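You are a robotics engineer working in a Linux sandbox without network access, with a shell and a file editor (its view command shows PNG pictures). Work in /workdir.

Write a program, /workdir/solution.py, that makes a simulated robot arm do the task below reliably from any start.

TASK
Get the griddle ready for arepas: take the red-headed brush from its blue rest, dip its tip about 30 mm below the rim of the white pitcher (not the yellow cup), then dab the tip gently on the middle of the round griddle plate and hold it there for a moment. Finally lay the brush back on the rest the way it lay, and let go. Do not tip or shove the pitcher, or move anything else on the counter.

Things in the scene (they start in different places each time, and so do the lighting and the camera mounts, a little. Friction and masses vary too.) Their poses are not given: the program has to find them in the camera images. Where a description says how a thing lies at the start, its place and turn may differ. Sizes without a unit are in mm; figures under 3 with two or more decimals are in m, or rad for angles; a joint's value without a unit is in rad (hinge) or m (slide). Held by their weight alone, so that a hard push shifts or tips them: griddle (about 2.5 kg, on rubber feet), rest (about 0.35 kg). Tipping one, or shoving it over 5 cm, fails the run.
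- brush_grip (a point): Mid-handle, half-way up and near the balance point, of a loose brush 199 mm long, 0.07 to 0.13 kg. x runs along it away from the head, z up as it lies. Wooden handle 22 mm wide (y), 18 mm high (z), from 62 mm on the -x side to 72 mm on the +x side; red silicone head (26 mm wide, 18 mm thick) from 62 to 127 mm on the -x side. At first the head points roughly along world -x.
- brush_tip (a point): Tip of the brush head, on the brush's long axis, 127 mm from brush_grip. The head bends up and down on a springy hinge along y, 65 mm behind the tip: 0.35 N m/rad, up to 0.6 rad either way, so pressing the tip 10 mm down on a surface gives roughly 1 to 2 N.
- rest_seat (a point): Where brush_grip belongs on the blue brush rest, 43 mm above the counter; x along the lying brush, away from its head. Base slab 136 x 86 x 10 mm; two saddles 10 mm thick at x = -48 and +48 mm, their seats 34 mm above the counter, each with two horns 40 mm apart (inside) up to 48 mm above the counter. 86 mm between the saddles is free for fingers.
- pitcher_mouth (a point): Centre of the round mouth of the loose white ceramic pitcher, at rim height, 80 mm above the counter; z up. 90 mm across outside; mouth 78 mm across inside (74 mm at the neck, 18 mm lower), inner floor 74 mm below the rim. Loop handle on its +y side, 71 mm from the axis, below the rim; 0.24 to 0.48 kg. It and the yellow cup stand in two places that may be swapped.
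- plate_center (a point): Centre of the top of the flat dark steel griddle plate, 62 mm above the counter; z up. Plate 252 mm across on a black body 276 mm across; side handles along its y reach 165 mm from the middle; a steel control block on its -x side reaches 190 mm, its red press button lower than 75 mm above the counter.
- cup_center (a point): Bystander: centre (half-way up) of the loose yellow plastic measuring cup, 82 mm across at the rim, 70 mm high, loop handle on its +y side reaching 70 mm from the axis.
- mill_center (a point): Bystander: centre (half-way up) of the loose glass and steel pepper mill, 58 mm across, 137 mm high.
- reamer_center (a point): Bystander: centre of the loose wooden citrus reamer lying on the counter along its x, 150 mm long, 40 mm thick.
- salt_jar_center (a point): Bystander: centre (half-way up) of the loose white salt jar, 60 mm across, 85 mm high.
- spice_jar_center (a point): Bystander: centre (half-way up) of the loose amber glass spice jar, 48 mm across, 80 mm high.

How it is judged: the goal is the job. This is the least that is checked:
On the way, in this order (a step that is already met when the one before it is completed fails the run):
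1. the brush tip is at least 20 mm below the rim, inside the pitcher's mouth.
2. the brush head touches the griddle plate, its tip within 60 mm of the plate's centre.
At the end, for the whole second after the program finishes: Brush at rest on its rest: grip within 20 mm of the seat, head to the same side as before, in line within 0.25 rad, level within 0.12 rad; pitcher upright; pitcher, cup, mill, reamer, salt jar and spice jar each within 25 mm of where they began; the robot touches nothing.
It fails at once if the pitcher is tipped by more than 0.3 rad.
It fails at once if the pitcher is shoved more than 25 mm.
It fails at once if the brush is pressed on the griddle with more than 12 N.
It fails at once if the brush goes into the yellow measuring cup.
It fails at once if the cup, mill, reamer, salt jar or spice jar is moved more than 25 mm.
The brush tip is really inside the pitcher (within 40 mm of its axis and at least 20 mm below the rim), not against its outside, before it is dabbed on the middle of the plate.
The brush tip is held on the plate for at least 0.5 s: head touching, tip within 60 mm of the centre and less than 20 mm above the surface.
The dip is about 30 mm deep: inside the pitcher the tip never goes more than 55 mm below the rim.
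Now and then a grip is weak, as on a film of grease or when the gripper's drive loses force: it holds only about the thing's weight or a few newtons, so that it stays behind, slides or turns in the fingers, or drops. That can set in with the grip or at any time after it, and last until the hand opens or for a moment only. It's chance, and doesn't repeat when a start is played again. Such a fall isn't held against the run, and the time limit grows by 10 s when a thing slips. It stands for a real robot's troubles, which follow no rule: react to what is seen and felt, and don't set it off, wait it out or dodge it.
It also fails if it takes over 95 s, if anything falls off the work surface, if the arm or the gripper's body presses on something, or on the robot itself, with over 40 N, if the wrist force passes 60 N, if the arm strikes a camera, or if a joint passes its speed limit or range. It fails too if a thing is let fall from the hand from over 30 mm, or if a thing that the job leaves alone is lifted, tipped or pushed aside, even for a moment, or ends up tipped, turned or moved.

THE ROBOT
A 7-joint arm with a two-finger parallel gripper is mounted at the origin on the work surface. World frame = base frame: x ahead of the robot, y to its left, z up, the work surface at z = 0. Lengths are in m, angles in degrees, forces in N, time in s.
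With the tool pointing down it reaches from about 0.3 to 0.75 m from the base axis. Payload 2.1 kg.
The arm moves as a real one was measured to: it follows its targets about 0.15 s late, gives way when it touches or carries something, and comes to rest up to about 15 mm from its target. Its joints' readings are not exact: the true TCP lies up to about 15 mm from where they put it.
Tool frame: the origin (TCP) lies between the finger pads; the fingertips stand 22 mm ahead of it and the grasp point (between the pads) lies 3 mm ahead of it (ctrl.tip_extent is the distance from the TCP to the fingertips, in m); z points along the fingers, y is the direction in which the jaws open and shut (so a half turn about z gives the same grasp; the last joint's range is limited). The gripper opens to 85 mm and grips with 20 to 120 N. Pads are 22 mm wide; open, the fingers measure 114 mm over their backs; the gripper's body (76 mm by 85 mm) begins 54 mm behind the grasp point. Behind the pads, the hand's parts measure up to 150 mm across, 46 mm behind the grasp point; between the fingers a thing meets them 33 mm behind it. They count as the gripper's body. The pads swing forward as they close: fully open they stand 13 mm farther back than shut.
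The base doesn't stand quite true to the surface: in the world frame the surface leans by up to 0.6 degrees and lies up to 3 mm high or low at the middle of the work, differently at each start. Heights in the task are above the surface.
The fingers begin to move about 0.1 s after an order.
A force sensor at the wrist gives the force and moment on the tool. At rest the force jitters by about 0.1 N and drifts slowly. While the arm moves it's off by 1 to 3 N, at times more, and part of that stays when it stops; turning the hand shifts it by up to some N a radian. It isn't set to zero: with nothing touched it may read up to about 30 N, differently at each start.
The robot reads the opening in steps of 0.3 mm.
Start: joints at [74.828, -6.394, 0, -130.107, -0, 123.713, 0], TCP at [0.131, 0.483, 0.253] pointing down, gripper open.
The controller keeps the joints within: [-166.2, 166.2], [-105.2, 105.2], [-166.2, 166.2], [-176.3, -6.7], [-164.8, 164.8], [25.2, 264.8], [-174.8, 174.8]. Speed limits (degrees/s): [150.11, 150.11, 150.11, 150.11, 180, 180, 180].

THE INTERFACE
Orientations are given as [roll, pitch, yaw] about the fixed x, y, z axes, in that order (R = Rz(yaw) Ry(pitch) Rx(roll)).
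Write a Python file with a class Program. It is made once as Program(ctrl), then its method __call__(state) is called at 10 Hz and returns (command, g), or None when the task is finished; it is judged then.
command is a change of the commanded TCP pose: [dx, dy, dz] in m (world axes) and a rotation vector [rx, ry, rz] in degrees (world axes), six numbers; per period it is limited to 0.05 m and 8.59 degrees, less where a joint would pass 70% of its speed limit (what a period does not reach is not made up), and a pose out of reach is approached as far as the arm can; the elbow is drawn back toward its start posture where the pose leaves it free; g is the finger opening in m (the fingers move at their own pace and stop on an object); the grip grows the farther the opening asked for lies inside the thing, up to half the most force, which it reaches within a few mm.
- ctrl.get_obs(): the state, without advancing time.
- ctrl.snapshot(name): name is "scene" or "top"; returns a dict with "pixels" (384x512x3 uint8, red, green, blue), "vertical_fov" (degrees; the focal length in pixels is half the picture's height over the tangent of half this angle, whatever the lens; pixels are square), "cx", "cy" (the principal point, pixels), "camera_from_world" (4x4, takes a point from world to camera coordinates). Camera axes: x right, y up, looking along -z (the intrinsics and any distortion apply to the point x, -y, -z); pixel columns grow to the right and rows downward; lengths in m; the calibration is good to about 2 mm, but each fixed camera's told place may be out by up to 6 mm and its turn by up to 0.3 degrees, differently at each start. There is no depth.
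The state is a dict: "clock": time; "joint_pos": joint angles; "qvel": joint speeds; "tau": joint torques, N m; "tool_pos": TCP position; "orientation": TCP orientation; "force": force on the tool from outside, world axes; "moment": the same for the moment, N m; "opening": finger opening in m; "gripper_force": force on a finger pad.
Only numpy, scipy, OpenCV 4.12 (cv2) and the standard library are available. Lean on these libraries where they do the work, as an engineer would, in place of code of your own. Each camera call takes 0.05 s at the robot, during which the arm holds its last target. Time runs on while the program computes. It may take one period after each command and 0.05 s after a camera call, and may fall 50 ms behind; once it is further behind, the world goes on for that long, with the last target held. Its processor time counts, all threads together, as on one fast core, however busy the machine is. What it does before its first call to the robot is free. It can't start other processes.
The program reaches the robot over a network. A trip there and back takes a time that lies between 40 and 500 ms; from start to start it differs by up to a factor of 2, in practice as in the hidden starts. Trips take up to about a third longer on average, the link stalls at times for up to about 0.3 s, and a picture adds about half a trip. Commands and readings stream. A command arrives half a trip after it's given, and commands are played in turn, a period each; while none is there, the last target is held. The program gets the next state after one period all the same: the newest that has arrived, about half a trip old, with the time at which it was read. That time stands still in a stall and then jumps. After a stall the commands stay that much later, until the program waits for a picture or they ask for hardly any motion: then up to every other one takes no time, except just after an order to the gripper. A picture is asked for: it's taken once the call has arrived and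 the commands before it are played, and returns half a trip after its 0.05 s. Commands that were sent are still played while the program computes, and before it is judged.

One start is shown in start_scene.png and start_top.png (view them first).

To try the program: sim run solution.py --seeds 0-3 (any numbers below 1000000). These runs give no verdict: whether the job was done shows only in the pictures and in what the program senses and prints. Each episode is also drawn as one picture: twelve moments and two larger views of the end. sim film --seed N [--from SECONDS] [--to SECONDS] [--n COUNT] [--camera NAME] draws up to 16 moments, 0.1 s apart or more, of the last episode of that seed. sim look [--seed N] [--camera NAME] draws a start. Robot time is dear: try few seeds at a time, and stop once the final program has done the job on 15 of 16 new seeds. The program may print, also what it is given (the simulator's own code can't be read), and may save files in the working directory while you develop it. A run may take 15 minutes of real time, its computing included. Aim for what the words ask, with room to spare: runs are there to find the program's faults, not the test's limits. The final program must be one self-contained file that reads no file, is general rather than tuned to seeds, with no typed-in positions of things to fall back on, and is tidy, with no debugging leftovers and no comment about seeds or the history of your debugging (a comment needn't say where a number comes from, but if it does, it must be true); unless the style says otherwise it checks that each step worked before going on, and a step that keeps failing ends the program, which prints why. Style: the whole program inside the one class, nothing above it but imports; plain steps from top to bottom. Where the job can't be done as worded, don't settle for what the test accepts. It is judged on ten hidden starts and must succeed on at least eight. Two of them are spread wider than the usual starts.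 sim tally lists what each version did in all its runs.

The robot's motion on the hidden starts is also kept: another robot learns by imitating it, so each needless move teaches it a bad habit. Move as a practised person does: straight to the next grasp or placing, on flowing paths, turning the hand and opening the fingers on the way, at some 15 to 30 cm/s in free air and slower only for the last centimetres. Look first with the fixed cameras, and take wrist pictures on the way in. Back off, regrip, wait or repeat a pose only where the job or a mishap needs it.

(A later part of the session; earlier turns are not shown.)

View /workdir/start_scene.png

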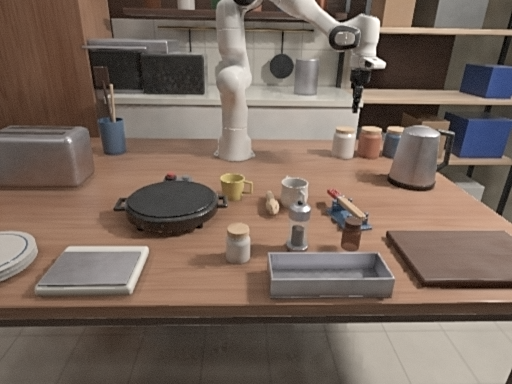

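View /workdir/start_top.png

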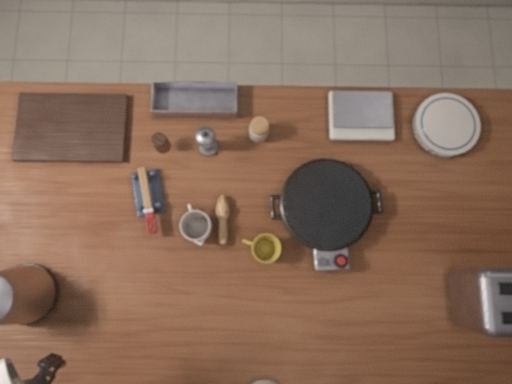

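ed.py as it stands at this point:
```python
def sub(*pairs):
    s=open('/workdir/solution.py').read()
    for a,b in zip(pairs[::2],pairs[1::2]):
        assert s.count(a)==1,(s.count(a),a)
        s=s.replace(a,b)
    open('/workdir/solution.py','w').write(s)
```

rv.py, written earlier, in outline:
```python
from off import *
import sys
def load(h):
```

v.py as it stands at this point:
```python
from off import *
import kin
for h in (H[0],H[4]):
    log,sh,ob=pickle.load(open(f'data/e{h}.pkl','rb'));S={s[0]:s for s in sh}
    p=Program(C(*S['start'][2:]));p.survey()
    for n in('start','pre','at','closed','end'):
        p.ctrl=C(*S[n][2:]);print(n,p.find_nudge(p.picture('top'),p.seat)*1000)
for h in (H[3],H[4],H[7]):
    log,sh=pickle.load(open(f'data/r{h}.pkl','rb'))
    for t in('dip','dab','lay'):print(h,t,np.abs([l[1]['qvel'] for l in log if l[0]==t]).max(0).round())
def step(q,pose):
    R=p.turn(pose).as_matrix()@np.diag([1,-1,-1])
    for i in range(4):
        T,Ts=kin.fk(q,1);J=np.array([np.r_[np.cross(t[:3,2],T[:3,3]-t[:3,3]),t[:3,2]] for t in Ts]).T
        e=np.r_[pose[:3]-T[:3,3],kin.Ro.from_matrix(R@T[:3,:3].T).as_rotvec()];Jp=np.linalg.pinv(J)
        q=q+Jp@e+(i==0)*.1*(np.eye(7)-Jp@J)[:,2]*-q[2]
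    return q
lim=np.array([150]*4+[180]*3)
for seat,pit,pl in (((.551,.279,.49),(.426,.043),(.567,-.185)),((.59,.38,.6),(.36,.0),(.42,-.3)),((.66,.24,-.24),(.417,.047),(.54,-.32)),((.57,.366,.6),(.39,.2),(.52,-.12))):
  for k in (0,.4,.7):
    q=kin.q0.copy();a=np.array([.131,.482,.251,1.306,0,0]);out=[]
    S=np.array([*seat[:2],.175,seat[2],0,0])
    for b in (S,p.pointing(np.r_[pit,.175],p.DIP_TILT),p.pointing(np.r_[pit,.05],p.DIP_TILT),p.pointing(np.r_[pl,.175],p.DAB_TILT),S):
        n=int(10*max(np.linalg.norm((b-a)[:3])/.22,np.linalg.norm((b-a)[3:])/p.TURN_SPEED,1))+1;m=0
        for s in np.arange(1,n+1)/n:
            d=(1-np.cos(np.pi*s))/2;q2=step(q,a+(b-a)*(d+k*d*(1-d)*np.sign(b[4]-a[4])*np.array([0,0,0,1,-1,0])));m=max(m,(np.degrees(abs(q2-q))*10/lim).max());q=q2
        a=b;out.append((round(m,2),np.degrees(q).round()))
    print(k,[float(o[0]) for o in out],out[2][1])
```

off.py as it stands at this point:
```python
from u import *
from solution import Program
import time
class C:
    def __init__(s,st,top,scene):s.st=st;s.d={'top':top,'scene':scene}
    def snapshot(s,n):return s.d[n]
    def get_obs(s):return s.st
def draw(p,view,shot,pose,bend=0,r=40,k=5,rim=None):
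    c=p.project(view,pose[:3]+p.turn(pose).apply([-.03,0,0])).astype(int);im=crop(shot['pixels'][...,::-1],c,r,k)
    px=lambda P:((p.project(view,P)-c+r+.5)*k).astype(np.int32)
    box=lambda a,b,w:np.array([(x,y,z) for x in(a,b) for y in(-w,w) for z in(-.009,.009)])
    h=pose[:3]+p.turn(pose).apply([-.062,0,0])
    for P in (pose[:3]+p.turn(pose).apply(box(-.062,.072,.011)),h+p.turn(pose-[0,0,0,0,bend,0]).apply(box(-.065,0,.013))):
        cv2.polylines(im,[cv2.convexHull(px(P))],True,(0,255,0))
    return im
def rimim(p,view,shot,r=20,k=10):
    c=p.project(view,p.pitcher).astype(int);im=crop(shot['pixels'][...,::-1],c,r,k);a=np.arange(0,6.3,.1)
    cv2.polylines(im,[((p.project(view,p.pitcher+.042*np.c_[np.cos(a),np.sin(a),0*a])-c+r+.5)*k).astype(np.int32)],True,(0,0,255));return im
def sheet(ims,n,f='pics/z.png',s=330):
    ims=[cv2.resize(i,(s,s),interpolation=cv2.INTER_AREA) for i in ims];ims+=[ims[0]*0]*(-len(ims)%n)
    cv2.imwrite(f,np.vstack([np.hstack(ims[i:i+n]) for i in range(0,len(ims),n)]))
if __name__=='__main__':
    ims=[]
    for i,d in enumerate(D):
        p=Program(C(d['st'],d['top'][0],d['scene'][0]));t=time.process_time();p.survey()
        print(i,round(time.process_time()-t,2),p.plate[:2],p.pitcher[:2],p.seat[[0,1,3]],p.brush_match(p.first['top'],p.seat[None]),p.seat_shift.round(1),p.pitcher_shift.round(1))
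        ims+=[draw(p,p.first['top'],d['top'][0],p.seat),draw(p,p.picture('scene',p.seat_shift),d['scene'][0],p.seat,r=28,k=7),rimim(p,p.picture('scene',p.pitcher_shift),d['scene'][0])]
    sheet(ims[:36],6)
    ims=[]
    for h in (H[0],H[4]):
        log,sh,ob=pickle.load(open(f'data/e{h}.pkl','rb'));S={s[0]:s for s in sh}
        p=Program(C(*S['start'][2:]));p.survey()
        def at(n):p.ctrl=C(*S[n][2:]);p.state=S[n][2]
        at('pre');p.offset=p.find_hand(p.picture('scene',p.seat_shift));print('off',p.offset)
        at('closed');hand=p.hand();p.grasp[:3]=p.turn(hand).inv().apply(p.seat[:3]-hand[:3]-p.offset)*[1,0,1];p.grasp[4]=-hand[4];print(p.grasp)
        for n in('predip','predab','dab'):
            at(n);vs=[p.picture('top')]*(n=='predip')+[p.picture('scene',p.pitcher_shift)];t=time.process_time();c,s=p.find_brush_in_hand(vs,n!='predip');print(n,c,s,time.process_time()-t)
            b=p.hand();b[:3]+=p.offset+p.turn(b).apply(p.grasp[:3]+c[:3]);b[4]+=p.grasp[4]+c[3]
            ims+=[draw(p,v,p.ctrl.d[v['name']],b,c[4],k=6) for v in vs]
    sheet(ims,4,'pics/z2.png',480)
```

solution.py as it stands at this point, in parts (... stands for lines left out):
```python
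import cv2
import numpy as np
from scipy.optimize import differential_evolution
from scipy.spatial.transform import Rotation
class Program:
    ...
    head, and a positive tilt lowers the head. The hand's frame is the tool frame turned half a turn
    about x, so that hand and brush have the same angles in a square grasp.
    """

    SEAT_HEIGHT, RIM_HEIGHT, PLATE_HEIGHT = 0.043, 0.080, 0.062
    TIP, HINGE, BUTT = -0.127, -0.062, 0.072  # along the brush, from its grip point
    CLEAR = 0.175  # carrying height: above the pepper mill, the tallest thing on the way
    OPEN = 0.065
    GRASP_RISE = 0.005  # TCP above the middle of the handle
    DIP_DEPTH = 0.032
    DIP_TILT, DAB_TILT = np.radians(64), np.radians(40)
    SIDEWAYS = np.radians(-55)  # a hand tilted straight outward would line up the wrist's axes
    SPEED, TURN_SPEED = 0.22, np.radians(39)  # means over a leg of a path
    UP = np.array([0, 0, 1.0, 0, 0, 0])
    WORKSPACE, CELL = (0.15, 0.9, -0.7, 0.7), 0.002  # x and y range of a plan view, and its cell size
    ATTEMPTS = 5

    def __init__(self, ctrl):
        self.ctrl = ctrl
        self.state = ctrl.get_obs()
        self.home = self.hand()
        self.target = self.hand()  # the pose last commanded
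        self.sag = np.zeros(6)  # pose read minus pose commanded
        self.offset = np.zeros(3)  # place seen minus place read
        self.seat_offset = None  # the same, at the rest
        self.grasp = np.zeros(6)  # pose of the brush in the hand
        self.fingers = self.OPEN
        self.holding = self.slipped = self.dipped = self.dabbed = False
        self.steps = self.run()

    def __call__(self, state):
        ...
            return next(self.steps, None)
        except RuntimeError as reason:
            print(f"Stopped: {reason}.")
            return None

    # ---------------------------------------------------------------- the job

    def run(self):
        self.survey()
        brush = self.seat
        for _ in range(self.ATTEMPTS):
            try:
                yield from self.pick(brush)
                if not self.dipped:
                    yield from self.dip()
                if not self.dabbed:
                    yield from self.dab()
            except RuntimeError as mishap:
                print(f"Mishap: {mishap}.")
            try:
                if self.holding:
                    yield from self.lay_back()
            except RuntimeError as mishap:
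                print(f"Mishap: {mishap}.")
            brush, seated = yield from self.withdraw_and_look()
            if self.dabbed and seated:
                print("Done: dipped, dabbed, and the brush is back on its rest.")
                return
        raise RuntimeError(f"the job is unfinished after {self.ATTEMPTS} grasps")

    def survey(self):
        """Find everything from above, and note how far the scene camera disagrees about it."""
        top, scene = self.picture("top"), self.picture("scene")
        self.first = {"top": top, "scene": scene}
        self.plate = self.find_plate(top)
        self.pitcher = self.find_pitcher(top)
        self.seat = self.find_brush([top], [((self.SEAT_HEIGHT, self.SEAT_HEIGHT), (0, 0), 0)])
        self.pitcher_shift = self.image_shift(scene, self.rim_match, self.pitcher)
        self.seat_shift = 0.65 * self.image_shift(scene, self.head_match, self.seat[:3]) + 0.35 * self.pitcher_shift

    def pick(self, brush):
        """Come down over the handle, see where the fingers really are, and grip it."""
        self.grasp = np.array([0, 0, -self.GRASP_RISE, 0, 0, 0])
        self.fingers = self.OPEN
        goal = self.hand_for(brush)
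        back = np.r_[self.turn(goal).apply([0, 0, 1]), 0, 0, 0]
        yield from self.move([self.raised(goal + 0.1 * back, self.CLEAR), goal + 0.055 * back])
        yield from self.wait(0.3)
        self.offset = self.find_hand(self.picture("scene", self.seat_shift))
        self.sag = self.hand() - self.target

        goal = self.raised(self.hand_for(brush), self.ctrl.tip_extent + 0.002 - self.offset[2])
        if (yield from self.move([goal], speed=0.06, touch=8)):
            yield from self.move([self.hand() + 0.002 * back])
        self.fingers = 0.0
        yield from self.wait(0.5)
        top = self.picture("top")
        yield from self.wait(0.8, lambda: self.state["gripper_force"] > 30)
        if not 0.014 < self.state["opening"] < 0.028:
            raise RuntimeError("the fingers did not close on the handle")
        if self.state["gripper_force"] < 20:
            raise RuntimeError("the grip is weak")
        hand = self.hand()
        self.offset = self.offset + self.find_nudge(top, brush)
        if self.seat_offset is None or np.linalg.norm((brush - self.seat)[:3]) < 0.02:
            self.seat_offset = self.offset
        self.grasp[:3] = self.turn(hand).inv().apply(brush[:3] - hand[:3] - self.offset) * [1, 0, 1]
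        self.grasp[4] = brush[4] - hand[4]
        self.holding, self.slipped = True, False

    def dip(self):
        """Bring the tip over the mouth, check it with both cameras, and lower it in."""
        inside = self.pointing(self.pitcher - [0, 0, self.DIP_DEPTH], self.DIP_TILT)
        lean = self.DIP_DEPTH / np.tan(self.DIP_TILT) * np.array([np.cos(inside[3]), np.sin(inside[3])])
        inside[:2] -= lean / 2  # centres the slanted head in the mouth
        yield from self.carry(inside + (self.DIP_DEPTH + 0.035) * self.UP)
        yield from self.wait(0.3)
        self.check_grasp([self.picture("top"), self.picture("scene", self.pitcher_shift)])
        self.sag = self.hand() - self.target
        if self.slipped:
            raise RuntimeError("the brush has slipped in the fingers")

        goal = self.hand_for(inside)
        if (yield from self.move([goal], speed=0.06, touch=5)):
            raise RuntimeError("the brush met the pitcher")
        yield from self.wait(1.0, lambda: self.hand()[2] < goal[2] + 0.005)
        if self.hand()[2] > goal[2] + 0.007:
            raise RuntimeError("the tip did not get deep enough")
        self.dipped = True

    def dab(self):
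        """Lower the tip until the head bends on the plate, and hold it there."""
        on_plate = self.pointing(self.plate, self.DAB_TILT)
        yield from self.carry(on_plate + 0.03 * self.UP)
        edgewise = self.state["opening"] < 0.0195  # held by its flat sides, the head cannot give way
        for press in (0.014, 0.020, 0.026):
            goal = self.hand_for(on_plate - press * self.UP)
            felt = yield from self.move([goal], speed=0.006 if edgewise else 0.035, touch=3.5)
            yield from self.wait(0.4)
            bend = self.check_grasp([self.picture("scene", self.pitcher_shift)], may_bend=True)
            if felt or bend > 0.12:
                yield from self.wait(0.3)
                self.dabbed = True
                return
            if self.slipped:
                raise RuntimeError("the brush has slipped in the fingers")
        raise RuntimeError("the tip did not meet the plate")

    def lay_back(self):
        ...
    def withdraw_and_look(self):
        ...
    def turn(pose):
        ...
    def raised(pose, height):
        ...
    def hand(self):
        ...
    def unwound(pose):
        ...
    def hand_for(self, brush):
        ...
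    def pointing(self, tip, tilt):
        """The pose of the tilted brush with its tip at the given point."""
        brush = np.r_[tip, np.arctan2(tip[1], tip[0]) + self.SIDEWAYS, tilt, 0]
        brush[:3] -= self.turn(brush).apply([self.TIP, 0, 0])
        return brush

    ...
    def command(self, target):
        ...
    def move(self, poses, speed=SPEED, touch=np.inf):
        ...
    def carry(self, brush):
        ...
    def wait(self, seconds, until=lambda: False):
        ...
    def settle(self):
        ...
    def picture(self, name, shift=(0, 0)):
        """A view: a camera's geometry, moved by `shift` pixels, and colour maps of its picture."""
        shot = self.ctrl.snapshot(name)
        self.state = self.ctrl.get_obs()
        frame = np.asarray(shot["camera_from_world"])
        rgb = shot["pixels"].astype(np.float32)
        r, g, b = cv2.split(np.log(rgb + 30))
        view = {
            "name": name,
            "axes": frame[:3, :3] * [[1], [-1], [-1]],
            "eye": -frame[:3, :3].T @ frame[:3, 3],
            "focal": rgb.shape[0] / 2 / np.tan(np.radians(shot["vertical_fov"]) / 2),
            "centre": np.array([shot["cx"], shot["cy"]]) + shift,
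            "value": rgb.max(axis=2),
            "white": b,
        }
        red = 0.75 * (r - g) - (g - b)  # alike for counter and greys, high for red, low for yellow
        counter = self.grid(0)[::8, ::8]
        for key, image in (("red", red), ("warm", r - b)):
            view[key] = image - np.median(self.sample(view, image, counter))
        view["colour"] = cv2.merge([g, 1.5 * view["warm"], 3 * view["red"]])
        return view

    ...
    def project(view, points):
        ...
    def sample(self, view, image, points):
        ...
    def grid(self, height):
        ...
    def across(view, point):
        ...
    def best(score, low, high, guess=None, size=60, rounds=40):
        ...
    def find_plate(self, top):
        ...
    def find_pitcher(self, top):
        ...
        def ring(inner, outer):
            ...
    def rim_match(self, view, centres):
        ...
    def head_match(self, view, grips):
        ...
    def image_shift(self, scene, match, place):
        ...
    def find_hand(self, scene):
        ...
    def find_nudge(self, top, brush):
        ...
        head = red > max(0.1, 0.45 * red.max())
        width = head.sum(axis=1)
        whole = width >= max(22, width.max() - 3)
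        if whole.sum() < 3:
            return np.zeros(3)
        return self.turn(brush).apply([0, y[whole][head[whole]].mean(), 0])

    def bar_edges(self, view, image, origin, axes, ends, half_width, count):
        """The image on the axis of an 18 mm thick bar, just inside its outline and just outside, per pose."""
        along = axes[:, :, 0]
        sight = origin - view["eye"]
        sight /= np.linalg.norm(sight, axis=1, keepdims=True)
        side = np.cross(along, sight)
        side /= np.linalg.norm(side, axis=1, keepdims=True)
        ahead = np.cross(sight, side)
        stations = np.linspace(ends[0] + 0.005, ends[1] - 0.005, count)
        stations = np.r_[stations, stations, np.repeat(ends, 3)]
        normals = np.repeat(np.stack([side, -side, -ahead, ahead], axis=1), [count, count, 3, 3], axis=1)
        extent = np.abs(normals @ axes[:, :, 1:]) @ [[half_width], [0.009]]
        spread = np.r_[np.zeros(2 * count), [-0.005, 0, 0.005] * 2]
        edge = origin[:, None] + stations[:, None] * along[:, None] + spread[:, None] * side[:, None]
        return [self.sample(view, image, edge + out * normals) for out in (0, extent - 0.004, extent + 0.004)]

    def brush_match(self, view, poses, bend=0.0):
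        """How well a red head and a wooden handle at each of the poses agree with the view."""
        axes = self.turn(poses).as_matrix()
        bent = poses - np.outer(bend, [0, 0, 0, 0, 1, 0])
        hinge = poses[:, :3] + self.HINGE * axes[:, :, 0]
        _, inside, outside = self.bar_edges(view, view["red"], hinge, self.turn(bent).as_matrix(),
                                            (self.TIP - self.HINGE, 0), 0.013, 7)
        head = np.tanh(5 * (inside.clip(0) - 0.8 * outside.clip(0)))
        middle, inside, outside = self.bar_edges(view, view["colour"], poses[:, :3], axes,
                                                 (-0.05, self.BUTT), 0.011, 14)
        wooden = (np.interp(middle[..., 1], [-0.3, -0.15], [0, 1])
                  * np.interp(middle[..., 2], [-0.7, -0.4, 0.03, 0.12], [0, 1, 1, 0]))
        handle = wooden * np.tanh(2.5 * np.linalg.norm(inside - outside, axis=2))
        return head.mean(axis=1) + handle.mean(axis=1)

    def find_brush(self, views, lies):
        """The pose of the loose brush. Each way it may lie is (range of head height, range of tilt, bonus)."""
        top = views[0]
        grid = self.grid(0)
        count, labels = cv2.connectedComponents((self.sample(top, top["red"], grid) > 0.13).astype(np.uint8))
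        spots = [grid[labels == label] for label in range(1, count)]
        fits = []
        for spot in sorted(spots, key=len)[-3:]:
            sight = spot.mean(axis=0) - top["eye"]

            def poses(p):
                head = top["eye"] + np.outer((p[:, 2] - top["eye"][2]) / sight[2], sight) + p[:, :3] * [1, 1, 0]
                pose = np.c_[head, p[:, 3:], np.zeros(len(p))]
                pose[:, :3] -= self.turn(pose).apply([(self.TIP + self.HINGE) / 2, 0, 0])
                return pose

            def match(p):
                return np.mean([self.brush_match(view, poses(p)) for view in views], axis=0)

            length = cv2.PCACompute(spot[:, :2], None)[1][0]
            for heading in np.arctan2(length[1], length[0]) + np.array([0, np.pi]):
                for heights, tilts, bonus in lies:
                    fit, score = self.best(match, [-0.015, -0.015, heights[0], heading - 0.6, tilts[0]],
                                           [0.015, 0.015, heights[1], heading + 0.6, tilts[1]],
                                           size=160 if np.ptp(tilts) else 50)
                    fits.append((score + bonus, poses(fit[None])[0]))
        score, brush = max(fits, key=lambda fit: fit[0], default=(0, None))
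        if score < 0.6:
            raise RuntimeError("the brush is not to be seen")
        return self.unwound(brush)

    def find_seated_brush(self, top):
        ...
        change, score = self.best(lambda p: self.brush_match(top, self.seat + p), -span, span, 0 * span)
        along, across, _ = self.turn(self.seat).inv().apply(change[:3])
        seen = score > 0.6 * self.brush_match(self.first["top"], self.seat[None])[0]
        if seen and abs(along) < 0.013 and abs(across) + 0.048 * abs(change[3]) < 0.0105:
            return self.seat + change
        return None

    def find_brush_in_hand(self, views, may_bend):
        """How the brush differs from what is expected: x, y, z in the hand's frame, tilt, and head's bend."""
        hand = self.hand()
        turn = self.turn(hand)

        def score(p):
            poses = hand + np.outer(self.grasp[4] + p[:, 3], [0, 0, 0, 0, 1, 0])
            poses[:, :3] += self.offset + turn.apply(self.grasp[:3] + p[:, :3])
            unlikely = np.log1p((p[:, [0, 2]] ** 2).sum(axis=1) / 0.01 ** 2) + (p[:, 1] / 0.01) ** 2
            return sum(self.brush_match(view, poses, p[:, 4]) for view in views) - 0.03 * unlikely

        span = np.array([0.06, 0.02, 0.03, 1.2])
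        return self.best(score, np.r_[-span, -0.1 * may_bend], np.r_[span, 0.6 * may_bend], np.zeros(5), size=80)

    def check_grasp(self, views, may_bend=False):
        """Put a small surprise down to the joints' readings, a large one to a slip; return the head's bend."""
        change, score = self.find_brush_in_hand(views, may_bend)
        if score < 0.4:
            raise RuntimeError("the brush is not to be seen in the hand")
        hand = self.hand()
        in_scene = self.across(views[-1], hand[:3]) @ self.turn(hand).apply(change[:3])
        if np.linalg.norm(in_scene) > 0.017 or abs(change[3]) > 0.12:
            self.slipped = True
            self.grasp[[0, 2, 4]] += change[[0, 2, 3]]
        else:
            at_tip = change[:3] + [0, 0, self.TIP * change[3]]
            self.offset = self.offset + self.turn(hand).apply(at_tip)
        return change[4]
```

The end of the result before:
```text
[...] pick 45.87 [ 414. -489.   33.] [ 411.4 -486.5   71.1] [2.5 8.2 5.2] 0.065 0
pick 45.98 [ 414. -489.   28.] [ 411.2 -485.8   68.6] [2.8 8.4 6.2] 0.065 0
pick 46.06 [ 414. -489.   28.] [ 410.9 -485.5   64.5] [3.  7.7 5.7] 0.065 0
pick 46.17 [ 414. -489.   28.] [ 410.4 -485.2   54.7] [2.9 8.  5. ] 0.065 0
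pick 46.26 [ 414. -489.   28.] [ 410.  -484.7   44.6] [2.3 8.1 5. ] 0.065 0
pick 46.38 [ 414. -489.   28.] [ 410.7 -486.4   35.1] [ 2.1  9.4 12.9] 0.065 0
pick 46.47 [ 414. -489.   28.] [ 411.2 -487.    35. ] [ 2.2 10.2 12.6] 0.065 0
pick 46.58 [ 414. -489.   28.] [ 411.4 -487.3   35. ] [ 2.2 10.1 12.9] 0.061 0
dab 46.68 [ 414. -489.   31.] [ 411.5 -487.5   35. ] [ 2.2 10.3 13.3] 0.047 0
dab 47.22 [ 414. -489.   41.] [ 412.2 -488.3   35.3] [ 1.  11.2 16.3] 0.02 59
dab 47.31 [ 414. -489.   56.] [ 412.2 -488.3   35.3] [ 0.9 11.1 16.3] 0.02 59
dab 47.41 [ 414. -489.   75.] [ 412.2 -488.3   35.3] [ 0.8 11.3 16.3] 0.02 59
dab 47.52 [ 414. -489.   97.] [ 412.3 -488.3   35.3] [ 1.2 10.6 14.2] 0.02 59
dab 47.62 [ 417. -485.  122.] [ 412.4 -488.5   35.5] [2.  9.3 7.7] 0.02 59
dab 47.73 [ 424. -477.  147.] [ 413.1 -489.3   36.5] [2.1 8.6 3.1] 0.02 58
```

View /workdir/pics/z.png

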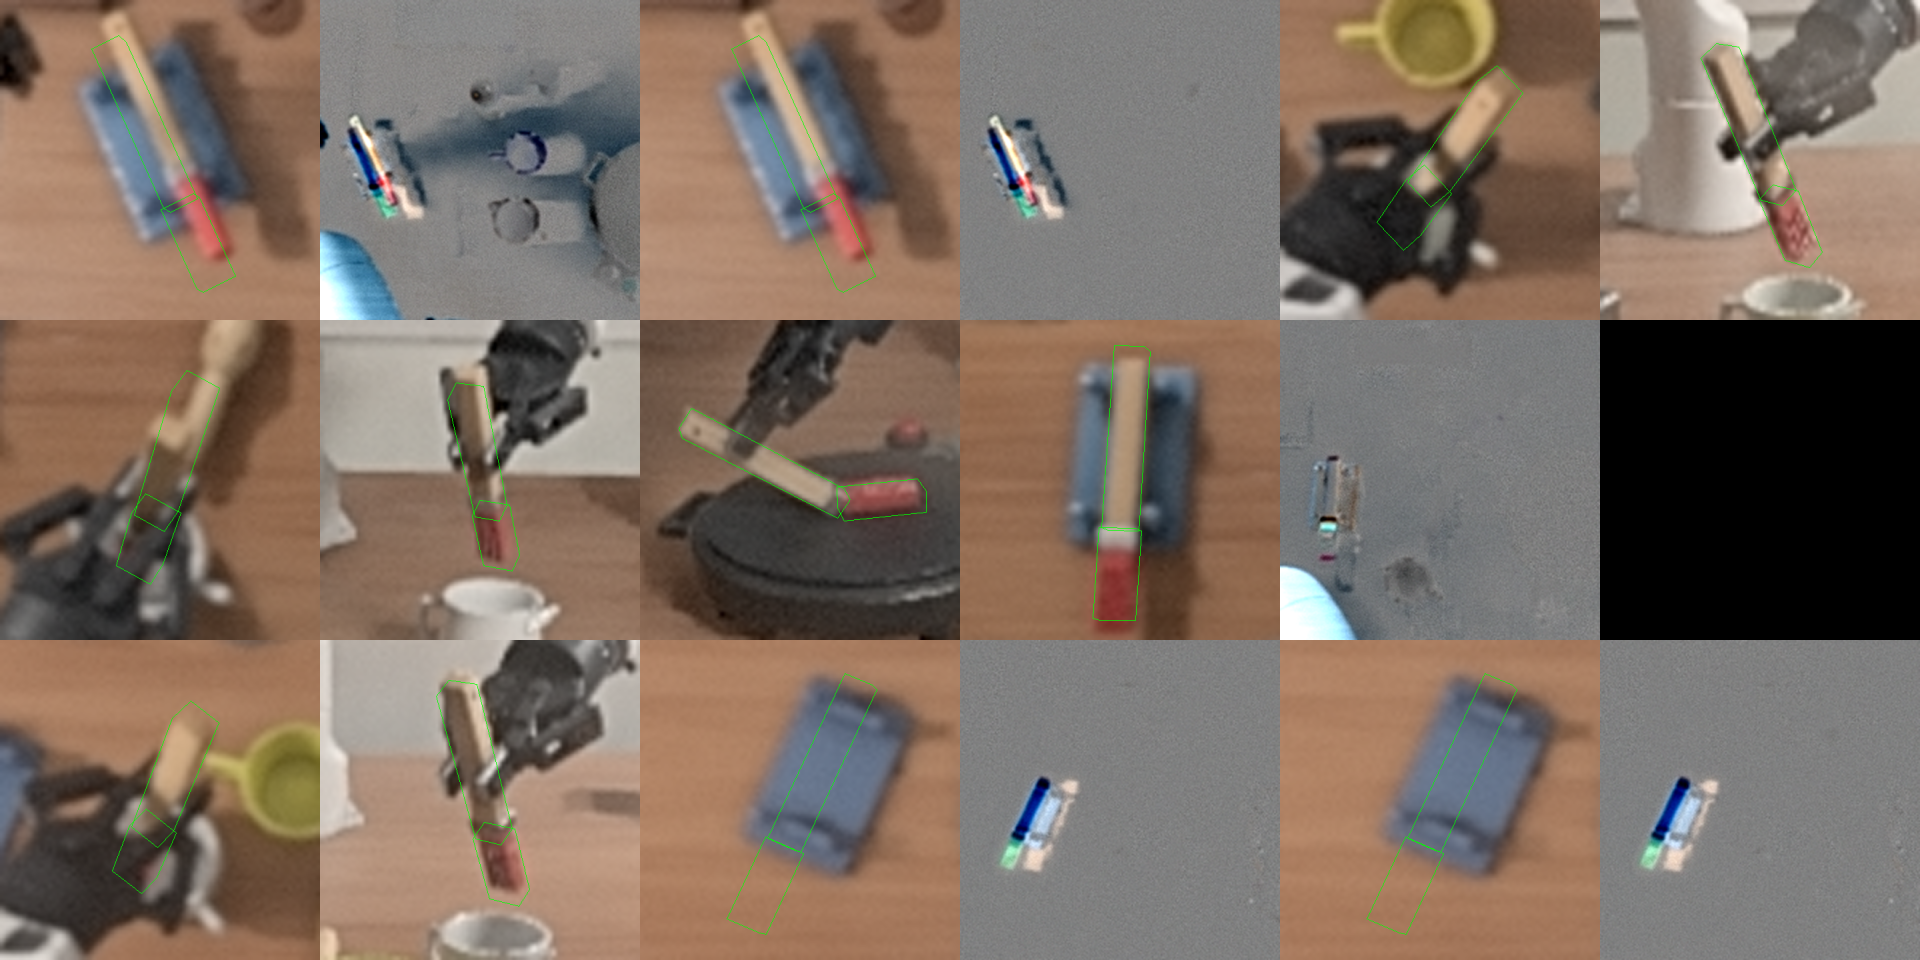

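```bash
cd /workdir; python3 - <<'E'
from ed import sub
s=open('solution.py').read()
cut=lambda a,b:s[s.index(a):s.index(b)]
sub(cut('    def run(self)','    def survey'),'''    def run(self):
        self.survey()
        brush = self.seat
        for _ in range(self.ATTEMPTS):
            try:
                yield from self.pick(brush)
                if not self.dipped:
                    yield from self.dip()
                if not self.dabbed:
                    yield from self.dab()
            except RuntimeError as mishap:
                print(f"Mishap: {mishap}.")
            try:
                if self.holding:
                    yield from self.lay_back()
            except RuntimeError as mishap:
                print(f"Mishap: {mishap}.")
            brush, seated = yield from self.withdraw_and_look()
            if self.dabbed and seated:
                if self.edgewise:
                    raise RuntimeError("the brush is back on its rest, but a fall has left it on its side")
                print("Done: dipped, dabbed, and the brush is back on its rest.")
                return
        raise RuntimeError(f"the job is unfinished after {self.ATTEMPTS} attempts")

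''',cut('    def pick(self','    def dip('),'''    def pick(self, brush):
        """Come down over the handle, see where the fingers really are, and grip it."""
        at_rest = np.linalg.norm((brush - self.seat)[:3]) < 0.03
        self.grasp = np.array([0, 0, -self.GRASP_RISE, 0, 0, 0])
        goal = self.hand_for(brush)
        back = np.r_[self.turn(goal).apply([0, 0, 1]), 0, 0, 0]
        above = self.raised(goal + 0.1 * back, self.CLEAR)
        yield from self.move([above, goal + 0.055 * back] if at_rest else [above])
        yield from self.wait(0.3)
        self.offset = self.find_hand(self.picture("scene", self.seat_shift))
        self.sag = self.hand() - self.target

        if not at_rest:
            self.fingers = self.NARROW  # a fallen brush may lie close to other things
        goal = self.raised(self.hand_for(brush), self.ctrl.tip_extent + 0.002 - self.offset[2])
        if (yield from self.move([goal], speed=0.06 if at_rest else 0.04, touch=5)):
            yield from self.move([self.hand() + 0.002 * back])
            if self.hand()[2] > goal[2] + 0.02:
                raise RuntimeError("something keeps the hand from the brush")
        top = yield from self.grip()

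        hand = self.hand()
        self.offset = self.offset + self.find_nudge(top, brush)
        if at_rest:
            self.seat_offset = self.offset
        self.grasp[:3] = self.turn(hand).inv().apply(brush[:3] - hand[:3] - self.offset) * [1, 0, 1]
        self.grasp[4] = brush[4] - hand[4]
        self.edgewise = self.state["opening"] < 0.0188
        self.holding = True

    def grip(self):
        """Close on the handle, afresh if the grip is weak; return the view from above."""
        for _ in range(3):
            self.fingers = 0.0
            yield from self.wait(0.5)
            top = self.picture("top")
            yield from self.wait(0.5, lambda: self.state["gripper_force"] > self.FIRM)
            if not 0.014 < self.state["opening"] < 0.03:
                raise RuntimeError("the fingers did not close on the handle")
            if self.state["gripper_force"] > self.FIRM:
                return top
            print("Mishap: the grip is weak.")
            self.fingers = self.NARROW
            yield from self.wait(0.5)
        raise RuntimeError("the grip stays weak")

''','''        self.check_grasp([self.picture("top"), self.picture("scene", self.pitcher_shift)])
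        self.sag = self.hand() - self.target
        if self.slipped:
            raise RuntimeError("the brush has slipped in the fingers")
''','''        slipped, _ = self.check_grasp([self.picture("top"), self.picture("scene", self.pitcher_shift)])
        self.sag = self.hand() - self.target
        if slipped or self.state["gripper_force"] < self.FIRM:
            raise RuntimeError("the brush is loose in the fingers")
''',cut('        edgewise = self.state["opening"] < 0.0195','        raise RuntimeError("the tip did not meet'),'''        if self.state["gripper_force"] < self.FIRM:
            raise RuntimeError("the brush is loose in the fingers")
        speed = 0.006 if self.edgewise else 0.035  # on its side, the head cannot give way
        for press in (0.014, 0.020, 0.026):
            felt = yield from self.move([self.hand_for(on_plate - press * self.UP)], speed, touch=3.5)
            yield from self.wait(0.4)
            slipped, bend = self.check_grasp([self.picture("scene", self.pitcher_shift)], may_bend=True)
            if bend > 0.12 or (felt and self.edgewise):
                yield from self.wait(0.3)
                self.dabbed = True
                return
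            if slipped:
                raise RuntimeError("the brush is loose in the fingers")
''','''    OPEN = 0.065
''','''    OPEN, NARROW = 0.065, 0.048
    FIRM = 20  # N on a pad
''','ATTEMPTS = 5','ATTEMPTS = 4','self.seat_offset = None','self.seat_offset = np.zeros(3)','self.holding = self.slipped =','self.holding = self.edgewise =',
'np.arctan2(tip[1], tip[0]) + self.SIDEWAYS','min(np.arctan2(tip[1], tip[0]), 0.15) + self.SIDEWAYS',
'# a hand tilted straight outward would line up the wrist\'s axes','# heading of the tilt: keeps the wrist bent and the brush side-on to the camera',
s[s.index('    def find_brush_in_hand'):],'''    def find_brush_in_hand(self, views, may_bend):
        """How the brush differs from what is expected: x, y, z in the hand's frame, tilt, and head's bend."""
        hand = self.hand()
        turn = self.turn(hand)

        def score(p):
            poses = hand + np.outer(self.grasp[4] + p[:, 3], [0, 0, 0, 0, 1, 0])
            poses[:, :3] += self.offset + turn.apply(self.grasp[:3] + p[:, :3])
            x, y, z, tilt = (p[:, :4] / [0.05, 0.05, 0.05, 0.2]).T
            surprise = y ** 2 + np.minimum(x ** 2 + z ** 2 + tilt ** 2, 0.2)  # a slip may be of any size
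            return sum(self.brush_match(view, poses, p[:, 4], held=True) for view in views) - surprise

        fits = []
        for span, size in (([0.015, 0.02, 0.015, 0.1], 50), ([0.06, 0.012, 0.025, 1.0], 160)):
            low, high = np.r_[np.negative(span), -0.1 * may_bend], np.r_[span, 0.6 * may_bend]
            fits.append(self.best(score, low, high, size=size, rounds=30))
        return max(fits, key=lambda fit: fit[1])

    def check_grasp(self, views, may_bend=False):
        """Whether the brush has slipped, and its head's bend. A small surprise is put down to the joints' readings."""
        change, score = self.find_brush_in_hand(views, may_bend)
        if score < 0.35:
            raise RuntimeError("the brush is not to be seen in the hand")
        hand = self.hand()
        in_scene = self.across(views[-1], hand[:3]) @ self.turn(hand).apply(change[:3])
        slipped = np.linalg.norm(in_scene) > 0.016 or abs(change[3]) > 0.12
        if slipped:
            self.grasp[[0, 2, 4]] += change[[0, 2, 3]]
        else:
            self.offset = self.offset + self.turn(hand).apply(change[:3] + [0, 0, self.TIP * change[3]])
        return slipped, change[4]
''','def brush_match(self, view, poses, bend=0.0):','def brush_match(self, view, poses, bend=0.0, held=False):',
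'''        handle = wooden * np.tanh(2.5 * np.linalg.norm(inside - outside, axis=2))
''','''        handle = wooden * np.tanh(2.5 * np.linalg.norm((inside - outside)[..., :3], axis=2))
        if held:
            handle *= np.interp(middle[..., 3], [0.05, 0.14], [0, 1])
''','''        view["colour"] = cv2.merge([g, 1.5 * view["warm"], 3 * view["red"]])
''','''        # Brightness, warmth, redness, and how much they have changed since the camera's first picture.
        colour = cv2.merge([g, 1.5 * view["warm"], 3 * view["red"]])
        before = self.first[name]["colour"][..., :3] if name in self.first else colour
        view["colour"] = np.dstack([colour, np.linalg.norm(colour - before, axis=2)])
        self.first.setdefault(name, view)
''','''        self.first = {"top": top, "scene": scene}
''','','''        self.steps = self.run()''','''        self.first = {}  # each camera's first view
        self.steps = self.run()''')
E
cat > v2.py <<'E'
from rv import *
rng=np.random.default_rng(1)
for f in sorted(glob.glob('data/r*.pkl')):
    h=f[6:-4];p,log,sh=load(h)
    for i,s in enumerate(sh):
        if s['name']!='scene' or s['tag'] not in('dip','dab'):continue
        p.ctrl=C(s['after'],sh[i-1]['shot'],s['shot']);p.offset=s['offset']
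        vs=([p.picture('top')] if s['tag']=='dip' else [])+[p.picture('scene',p.pitcher_shift)]
        p.grasp=s['grasp'].copy();t=time.process_time();c0,s0=p.find_brush_in_hand(vs,s['tag']=='dab');t=time.process_time()-t;o=[]
        for d in ([.03,0,0],[.005,.01,-.5],[0,0,.35]):
            p.grasp=s['grasp'].copy();p.grasp[[0,2,4]]+=d;c,sc=p.find_brush_in_hand(vs,s['tag']=='dab');c[[0,2,3]]+=d;o.append(((c-c0)*1000).round().astype(int))
        print(h,s['tag'],(c0*1000).round().astype(int),round(s0,2),round(t,2),'|',*o)
E
python3 v2.py; sed -i 's/for k in (0,.4,.7)/for k in (.7,)/; s/((.57,.366,.6),(.39,.2),(.52,-.12))/((.57,.366,.6),(.39,.2),(.52,-.12)),((.6,.4,.6),(.35,.28),(.52,-.12))/' v.py; python3 v.py | tail -5
```

```text
151144 dip [-6  1  5 29  0] 1.52 0.25 | [ -9  -2   5 -62   0] [ -9  -1   5 -65   0] [ -9  -1   5 -65   0]
151144 dab [  0  -3   7   2 203] 1.27 0.15 | [ 0  2  1  0 -3] [0 2 1 4 8] [0 2 1 0 0]
195789 dip [-6 -2  2 -2  0] 1.62 0.23 | [ -1   0  -1 -10   0] [  0   0  -1 -10   0] [ 0  0  0 -3  0]
195789 dab [ -3   1   2  -9 393] 1.13 0.16 | [ -1  -1  -1 -22 -35] [ -1  -1   0 -19 -20] [ -1  -1   0 -24 -32]
280142 dip [-1  3  9  2  0] 1.38 0.24 | [-7  0  1  8  0] [-7  0  1 12  0] [-7  0  1  6  0]
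280142 dab [  3  -1   1 -21 333] 1.07 0.15 | [   5    2    0  -56 -156] [   6    1    0  -52 -157] [   5    1    0  -57 -162]
287820 dip [ -4   2  -1 -20   0] 1.77 0.24 | [-9  0  0 -7  0] [-9  0  0 -7  0] [-8  0  0 -7  0]
287820 dab [ -6   0   2  13 118] 1.14 0.14 | [ 0  3  2 14 57] [ 0  1  1 11 42] [-1  1  1 13 38]
376805 dip [  1 -11  -5  12   0] 1.46 0.24 | [ 18   1  -2 -10   0] [ 6  3 -6  8  0] [ 6  3 -6  5  0]
376805 dab [ -40   -1   -8 -108  592] 1.03 0.14 | [ 10   9   2   1 -37] [ 0  0  0  1 -9] [0 0 0 2 3]
414727 dip [-3 -1  4 -8  0] 1.72 0.25 | [-1 -1  1 -7  0] [-1 -1  0 -4  0] [ -6   1  -1 -10   0]
414727 dab [ -2   1   0   1 108] 1.17 0.15 | [ 0 -1 -1 -4 -6] [ 0  0  0 -1  1] [  0   2   1  -7 -10]
453930 dip [-2 -6 -1  2  0] 1.86 0.26 | [ 0  0  0 -1  0] [ 0  0  0 -1  0] [0 0 0 0 0]
453930 dab [ -2   2   0 -16 157] 1.19 0.16 | [ 0 -2 -1 -6  1] [  0  -1   0 -11 -19] [  0  -1   0  -9 -14]
490004 dip [ -5  -1  11 -10   0] 1.88 0.23 | [ 0  0  0 -5  0] [ 0  0  0 -3  0] [ 0  0  0 -3  0]
490004 dab [  6   3  -3 -16 -26] 1.33 0.14 | [  0  -1   0 -32 -73] [  0   0   0 -27 -57] [  1  -1   0 -23 -53]
490004 dab [  2   3  -4 -18 249] 1.4 0.14 | [   0   -3   -2  -38 -118] [  0  -2  -2 -32 -98] [   0   -2   -2  -35 -108]
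506437 dip [ -8  -2  10 -16   0] 1.61 0.23 | [-1  0  1  5  0] [0 0 0 2 0] [-1  0  0  0  0]
506437 dab [  1   1  -3  -6 289] 1.16 0.16 | [  0   0   0  -6 -12] [  0  -2  -1  -6 -10] [  0  -1   0  -7 -25]
507931 dip [-5 -4  5 12  0] 2.02 0.2 | [-4  0  0  8  0] [-4  0  0 10  0] [-4  0 -1  6  0]
507931 dab [ -4  -1   1  -7 214] 1.25 0.14 | [  0   0   0 -18 -15] [  0   0   0 -16 -19] [  0  -2  -1 -15 -32]
641822 dip [  1  -1  10 -30   0] 1.71 0.23 | [ 0  0  0 -9  0] [  0   0   0 -10   0] [ 0  0  0 -9  0]
641822 dab [-4  2 -1 19 30] 1.34 0.15 | [ 0 -1 -1 29 74] [ 0 -1 -1 30 78] [ 0  0  0 31 81]
0.7 [0.17, 0.54, 0.19, 0.39, 0.3] [  18.   -1.    4. -154.  -94.  121.  150.]
0.7 [0.27, 0.53, 0.24, 0.31, 0.26] [  18.  -11.    3. -165.  -91.  120.  152.]
0.7 [0.26, 0.61, 0.2, 0.33, 0.19] [  25.   -2.   -1. -156.  -93.  121.  150.]
0.7 [0.24, 0.59, 0.16, 0.26, 0.3] [  46.    6.    1. -145.  -74.  111.  148.]
0.7 [0.3, 0.61, 0.15, 0.22, 0.29] [  59.   11.   -0. -137.  -64.  105.  148.]
```

```bash
cd /workdir; python3 - <<'E'
from ed import sub
s=open('solution.py').read()
cut=lambda a,b:s[s.index(a):s.index(b)]
sub(cut('    def bar_edges','    def find_brush(self'),'''    def bar_edges(self, view, image, origin, axes, ends, half_width, count, capped=False):
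        """The image on the axis of an 18 mm thick bar, just inside its outline and just outside, per pose.

        A capped bar's +x end is covered by the next part.
        """
        along = axes[:, :, 0]
        sight = origin - view["eye"]
        sight /= np.linalg.norm(sight, axis=1, keepdims=True)
        side = np.cross(along, sight)
        side /= np.linalg.norm(side, axis=1, keepdims=True)
        ahead = np.cross(sight, side)
        stations = np.linspace(ends[0] + 0.005, ends[1] - 0.005, count)
        stations = np.r_[stations, stations, np.repeat(ends, 6)]
        normals = np.repeat(np.stack([side, -side, -ahead, ahead], axis=1), [count, count, 6, 6], axis=1)
        extent = np.abs(normals @ axes[:, :, 1:]) @ [[half_width], [0.009]]
        extent[:, -12:] *= 0.6  # across an end, the outline falls back from its farthest corner
        if capped:
            extent[:, -6:] *= np.sign((sight * along).sum(axis=1))[:, None, None]
        spread = np.r_[np.zeros(2 * count), np.tile(np.linspace(-0.005, 0.005, 6), 2)]
        edge = origin[:, None] + stations[:, None] * along[:, None] + spread[:, None] * side[:, None]
        return [self.sample(view, image, edge + out * normals) for out in (0, extent - 0.004, extent + 0.004)]

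    def brush_match(self, view, poses, bend=0.0, held=False):
        """How well a red head and a wooden handle at each of the poses agree with the view."""
        axes = self.turn(poses).as_matrix()
        bent = self.turn(poses - np.outer(bend, [0, 0, 0, 0, 1, 0])).as_matrix()
        grip, hinge = poses[:, :3], poses[:, :3] + self.HINGE * axes[:, :, 0]
        _, inside, outside = self.bar_edges(view, view["red"], hinge, bent, (self.TIP - self.HINGE, 0), 0.013, 9, True)
        head = np.tanh(5 * (inside.clip(0) - 0.8 * outside.clip(0)))
        middle, inside, outside = self.bar_edges(view, view["colour"], grip, axes, (-0.05, self.BUTT), 0.011, 16)
        wooden = (np.interp(middle[..., 1], [-0.3, -0.15], [0, 1])
                  * np.interp(middle[..., 2], [-0.7, -0.4, 0.03, 0.12], [0, 1, 1, 0]))
        handle = wooden * np.tanh(2.5 * np.linalg.norm((inside - outside)[..., :3], axis=2))
        handle[:, -12:-6] = 0  # the ferrule gives no clear edge
        if held:
            handle *= np.interp(middle[..., 3], [0.05, 0.14], [0, 1])  # what was there before is not the brush
        return 1.2 * (head.mean(axis=1) + handle.mean(axis=1))

''','size=size, rounds=30','size=size, rounds=24')
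E
python3 v2.py; sed -i 's/^    sheet(ims\[:36\],6)/    raise SystemExit/' off.py; python3 off.py; python3 - <<'E' >/dev/null
from rv import *
ims=[]
for f in sorted(glob.glob('data/r*.pkl')):ims+=replay(f[6:-4],('dip',))[:2]
sheet(ims,6,s=330)
E
```

View /workdir/pics/z.png

```text
151144 dip [ -4   0   9 -19   0] 1.84 0.28 | [  2  -1   0 -14   0] [ 0  0  0 -4  0] [  3  -1   0 -14   0]
151144 dab [  5  -2   7  -2 202] 1.42 0.16 | [  0   5   2   1 -16] [  0   4   2  -3 -33] [  0   3   1  -5 -23]
195789 dip [-2 -3  4 -5  0] 1.93 0.29 | [ -1  -1   2 -15   0] [ -2  -2   2 -12   0] [ -1  -1   2 -20   0]
195789 dab [ -3   1   2  -4 417] 1.27 0.16 | [  0  -1   0 -10 -24] [  0   0   0  -8 -14] [  0   1   0  -6 -25]
280142 dip [-5  3 10 -3  0] 1.59 0.29 | [0 0 0 5 0] [ 0  0  0 -1  0] [ 0  0  0 -5  0]
280142 dab [  3   2   2 -30 304] 1.22 0.16 | [   0   -2    0  -53 -145] [   1    1    1  -43 -120] [   0   -3    0  -50 -125]
287820 dip [ -1   1   0 -13   0] 2.17 0.3 | [ -2   0  -1 -14   0] [-1  0 -1 -8  0] [ -1   0  -1 -12   0]
287820 dab [ -9  -1   2   7 118] 1.32 0.17 | [  0   0   0  -7 -10] [-1  1  0 27 77] [ 0  0  0 11 28]
376805 dip [  1 -11  -2 -11   0] 1.7 0.28 | [14  2 -5 17  0] [   9    2  -13 -100    0] [  8   2 -13 -98   0]
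376805 dab [ -37    2   -7 -111  584] 1.25 0.18 | [  7   6   1  -6 -94] [  0  -2   0  -1 -29] [  0  -1   0  -3 -25]
414727 dip [-3 -1  4 -7  0] 2.08 0.28 | [ -2   0   0 -21   0] [ -2   1   0 -16   0] [ -2   0   0 -16   0]
414727 dab [ -6   1  -2  -2 141] 1.32 0.17 | [ 0 -2 -1  3 25] [ 0 -5 -3 -2  8] [ 0 -2 -1 -4 -3]
453930 dip [ 0 -6 -2  2  0] 2.14 0.27 | [0 0 0 0 0] [ 0  0  0 -1  0] [0 0 0 3 0]
453930 dab [ -3   3   1  -6 184] 1.34 0.16 | [ 0  0  0 -8 -7] [  0   1   0 -12 -30] [  0   0   1 -13 -44]
490004 dip [-2 -1 11 -9  0] 2.27 0.28 | [ 0  0  0 -2  0] [0 0 0 0 0] [ 0  0  0 -4  0]
490004 dab [  8   5  -2 -17 -22] 1.48 0.16 | [ 5 -3 -2  0 17] [  3  -5  -2 -30 -70] [  3  -3  -2 -33 -54]
490004 dab [  3   4  -5 -20 238] 1.56 0.18 | [  0  -3  -3 -37 -70] [  0  -3  -2 -36 -97] [  0  -3  -2 -27 -73]
506437 dip [ -4  -3   9 -12   0] 1.87 0.29 | [ -7   0   1 -13   0] [ -7   0   1 -16   0] [ -7   0   1 -12   0]
506437 dab [  2   2  -2 -11 200] 1.3 0.17 | [ -5  -4  -2 -23 -13] [ 0  0  0 -3  4] [ -5  -3  -1 -25  -7]
507931 dip [-1 -4  6 -1  0] 2.39 0.27 | [0 0 0 3 0] [0 0 0 1 0] [0 0 1 5 0]
507931 dab [ -4  -1   1  -7 268] 1.44 0.17 | [  0   1   0 -10 -44] [  0   1   0  -6 -36] [  0   0   0 -10 -62]
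641822 dip [ -2  -1  10 -28   0] 2.09 0.25 | [ -1   0   0 -23   0] [ -1   0   0 -24   0] [ -1   0   0 -22   0]
641822 dab [-2  2  0 23 18] 1.53 0.16 | [  0   1  -1  39 106] [ 0  0  0 31 74] [  0   1  -1  42 103]
0 0.39 [ 0.5712 -0.3709] [0.5297 0.0323] [0.5034 0.435  0.332 ] [1.4237] [-1.5 -3.8] [-0.4 -3.7]
1 0.41 [ 0.5228 -0.1565] [0.5326 0.102 ] [ 0.5202  0.3935 -0.3303] [1.8456] [-2.2  1.5] [-2.8  2.5]
2 0.41 [ 0.5634 -0.2784] [0.5277 0.0557] [0.6291 0.2776 0.4623] [1.6501] [-0.5  0.5] [0.4 0.5]
3 0.4 [ 0.5412 -0.3237] [0.417 0.047] [ 0.6599  0.2429 -0.2411] [1.8155] [0.8 1.6] [1.4 2.1]
4 0.41 [ 0.5667 -0.1845] [0.4256 0.0432] [0.5518 0.2795 0.489 ] [1.6194] [-0.8 -1.7] [-0.5 -2. ]
5 0.39 [ 0.5391 -0.3005] [0.567 0.006] [ 0.5568  0.4259 -0.0975] [1.5286] [-1.5 -0.8] [-1.2  0.5]
6 0.54 [ 0.4118 -0.2223] [ 0.7006 -0.01  ] [ 0.5323  0.4162 -0.435 ] [1.5298] [-0.2 -0.6] [-0.3  0.9]
7 0.43 [ 0.5032 -0.2133] [0.47  0.072] [0.5885 0.3808 0.4904] [1.7885] [ 1.  -0.7] [ 1.7 -1. ]
8 0.43 [ 0.4696 -0.2378] [0.5923 0.0497] [ 0.5068  0.3456 -0.2079] [1.7617] [1.  2.2] [1.5 2.4]
9 0.55 [ 0.5073 -0.3479] [0.6303 0.1583] [ 0.5199  0.3834 -0.1979] [1.6034] [-1.1 -0.7] [ 0.  -0.4]
10 0.57 [ 0.532 -0.256] [0.5283 0.1723] [ 0.5711  0.3293 -0.3798] [1.5804] [ 1.4 -0.4] [1.8 0. ]
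11 0.39 [ 0.4454 -0.3078] [ 0.496 -0.025] [0.5245 0.339  0.215 ] [1.396] [-1.6  2.2] [-1.6  1.7]
12 0.42 [ 0.5193 -0.1247] [0.393 0.202] [ 0.5693  0.3656 -0.0099] [1.4439] [-0.2  2.9] [1.9 3.7]
13 0.55 [ 0.5044 -0.2221] [0.525 0.108] [0.4657 0.3778 0.0086] [1.758] [-1.2 -0.3] [-0.3 -0.1]
```

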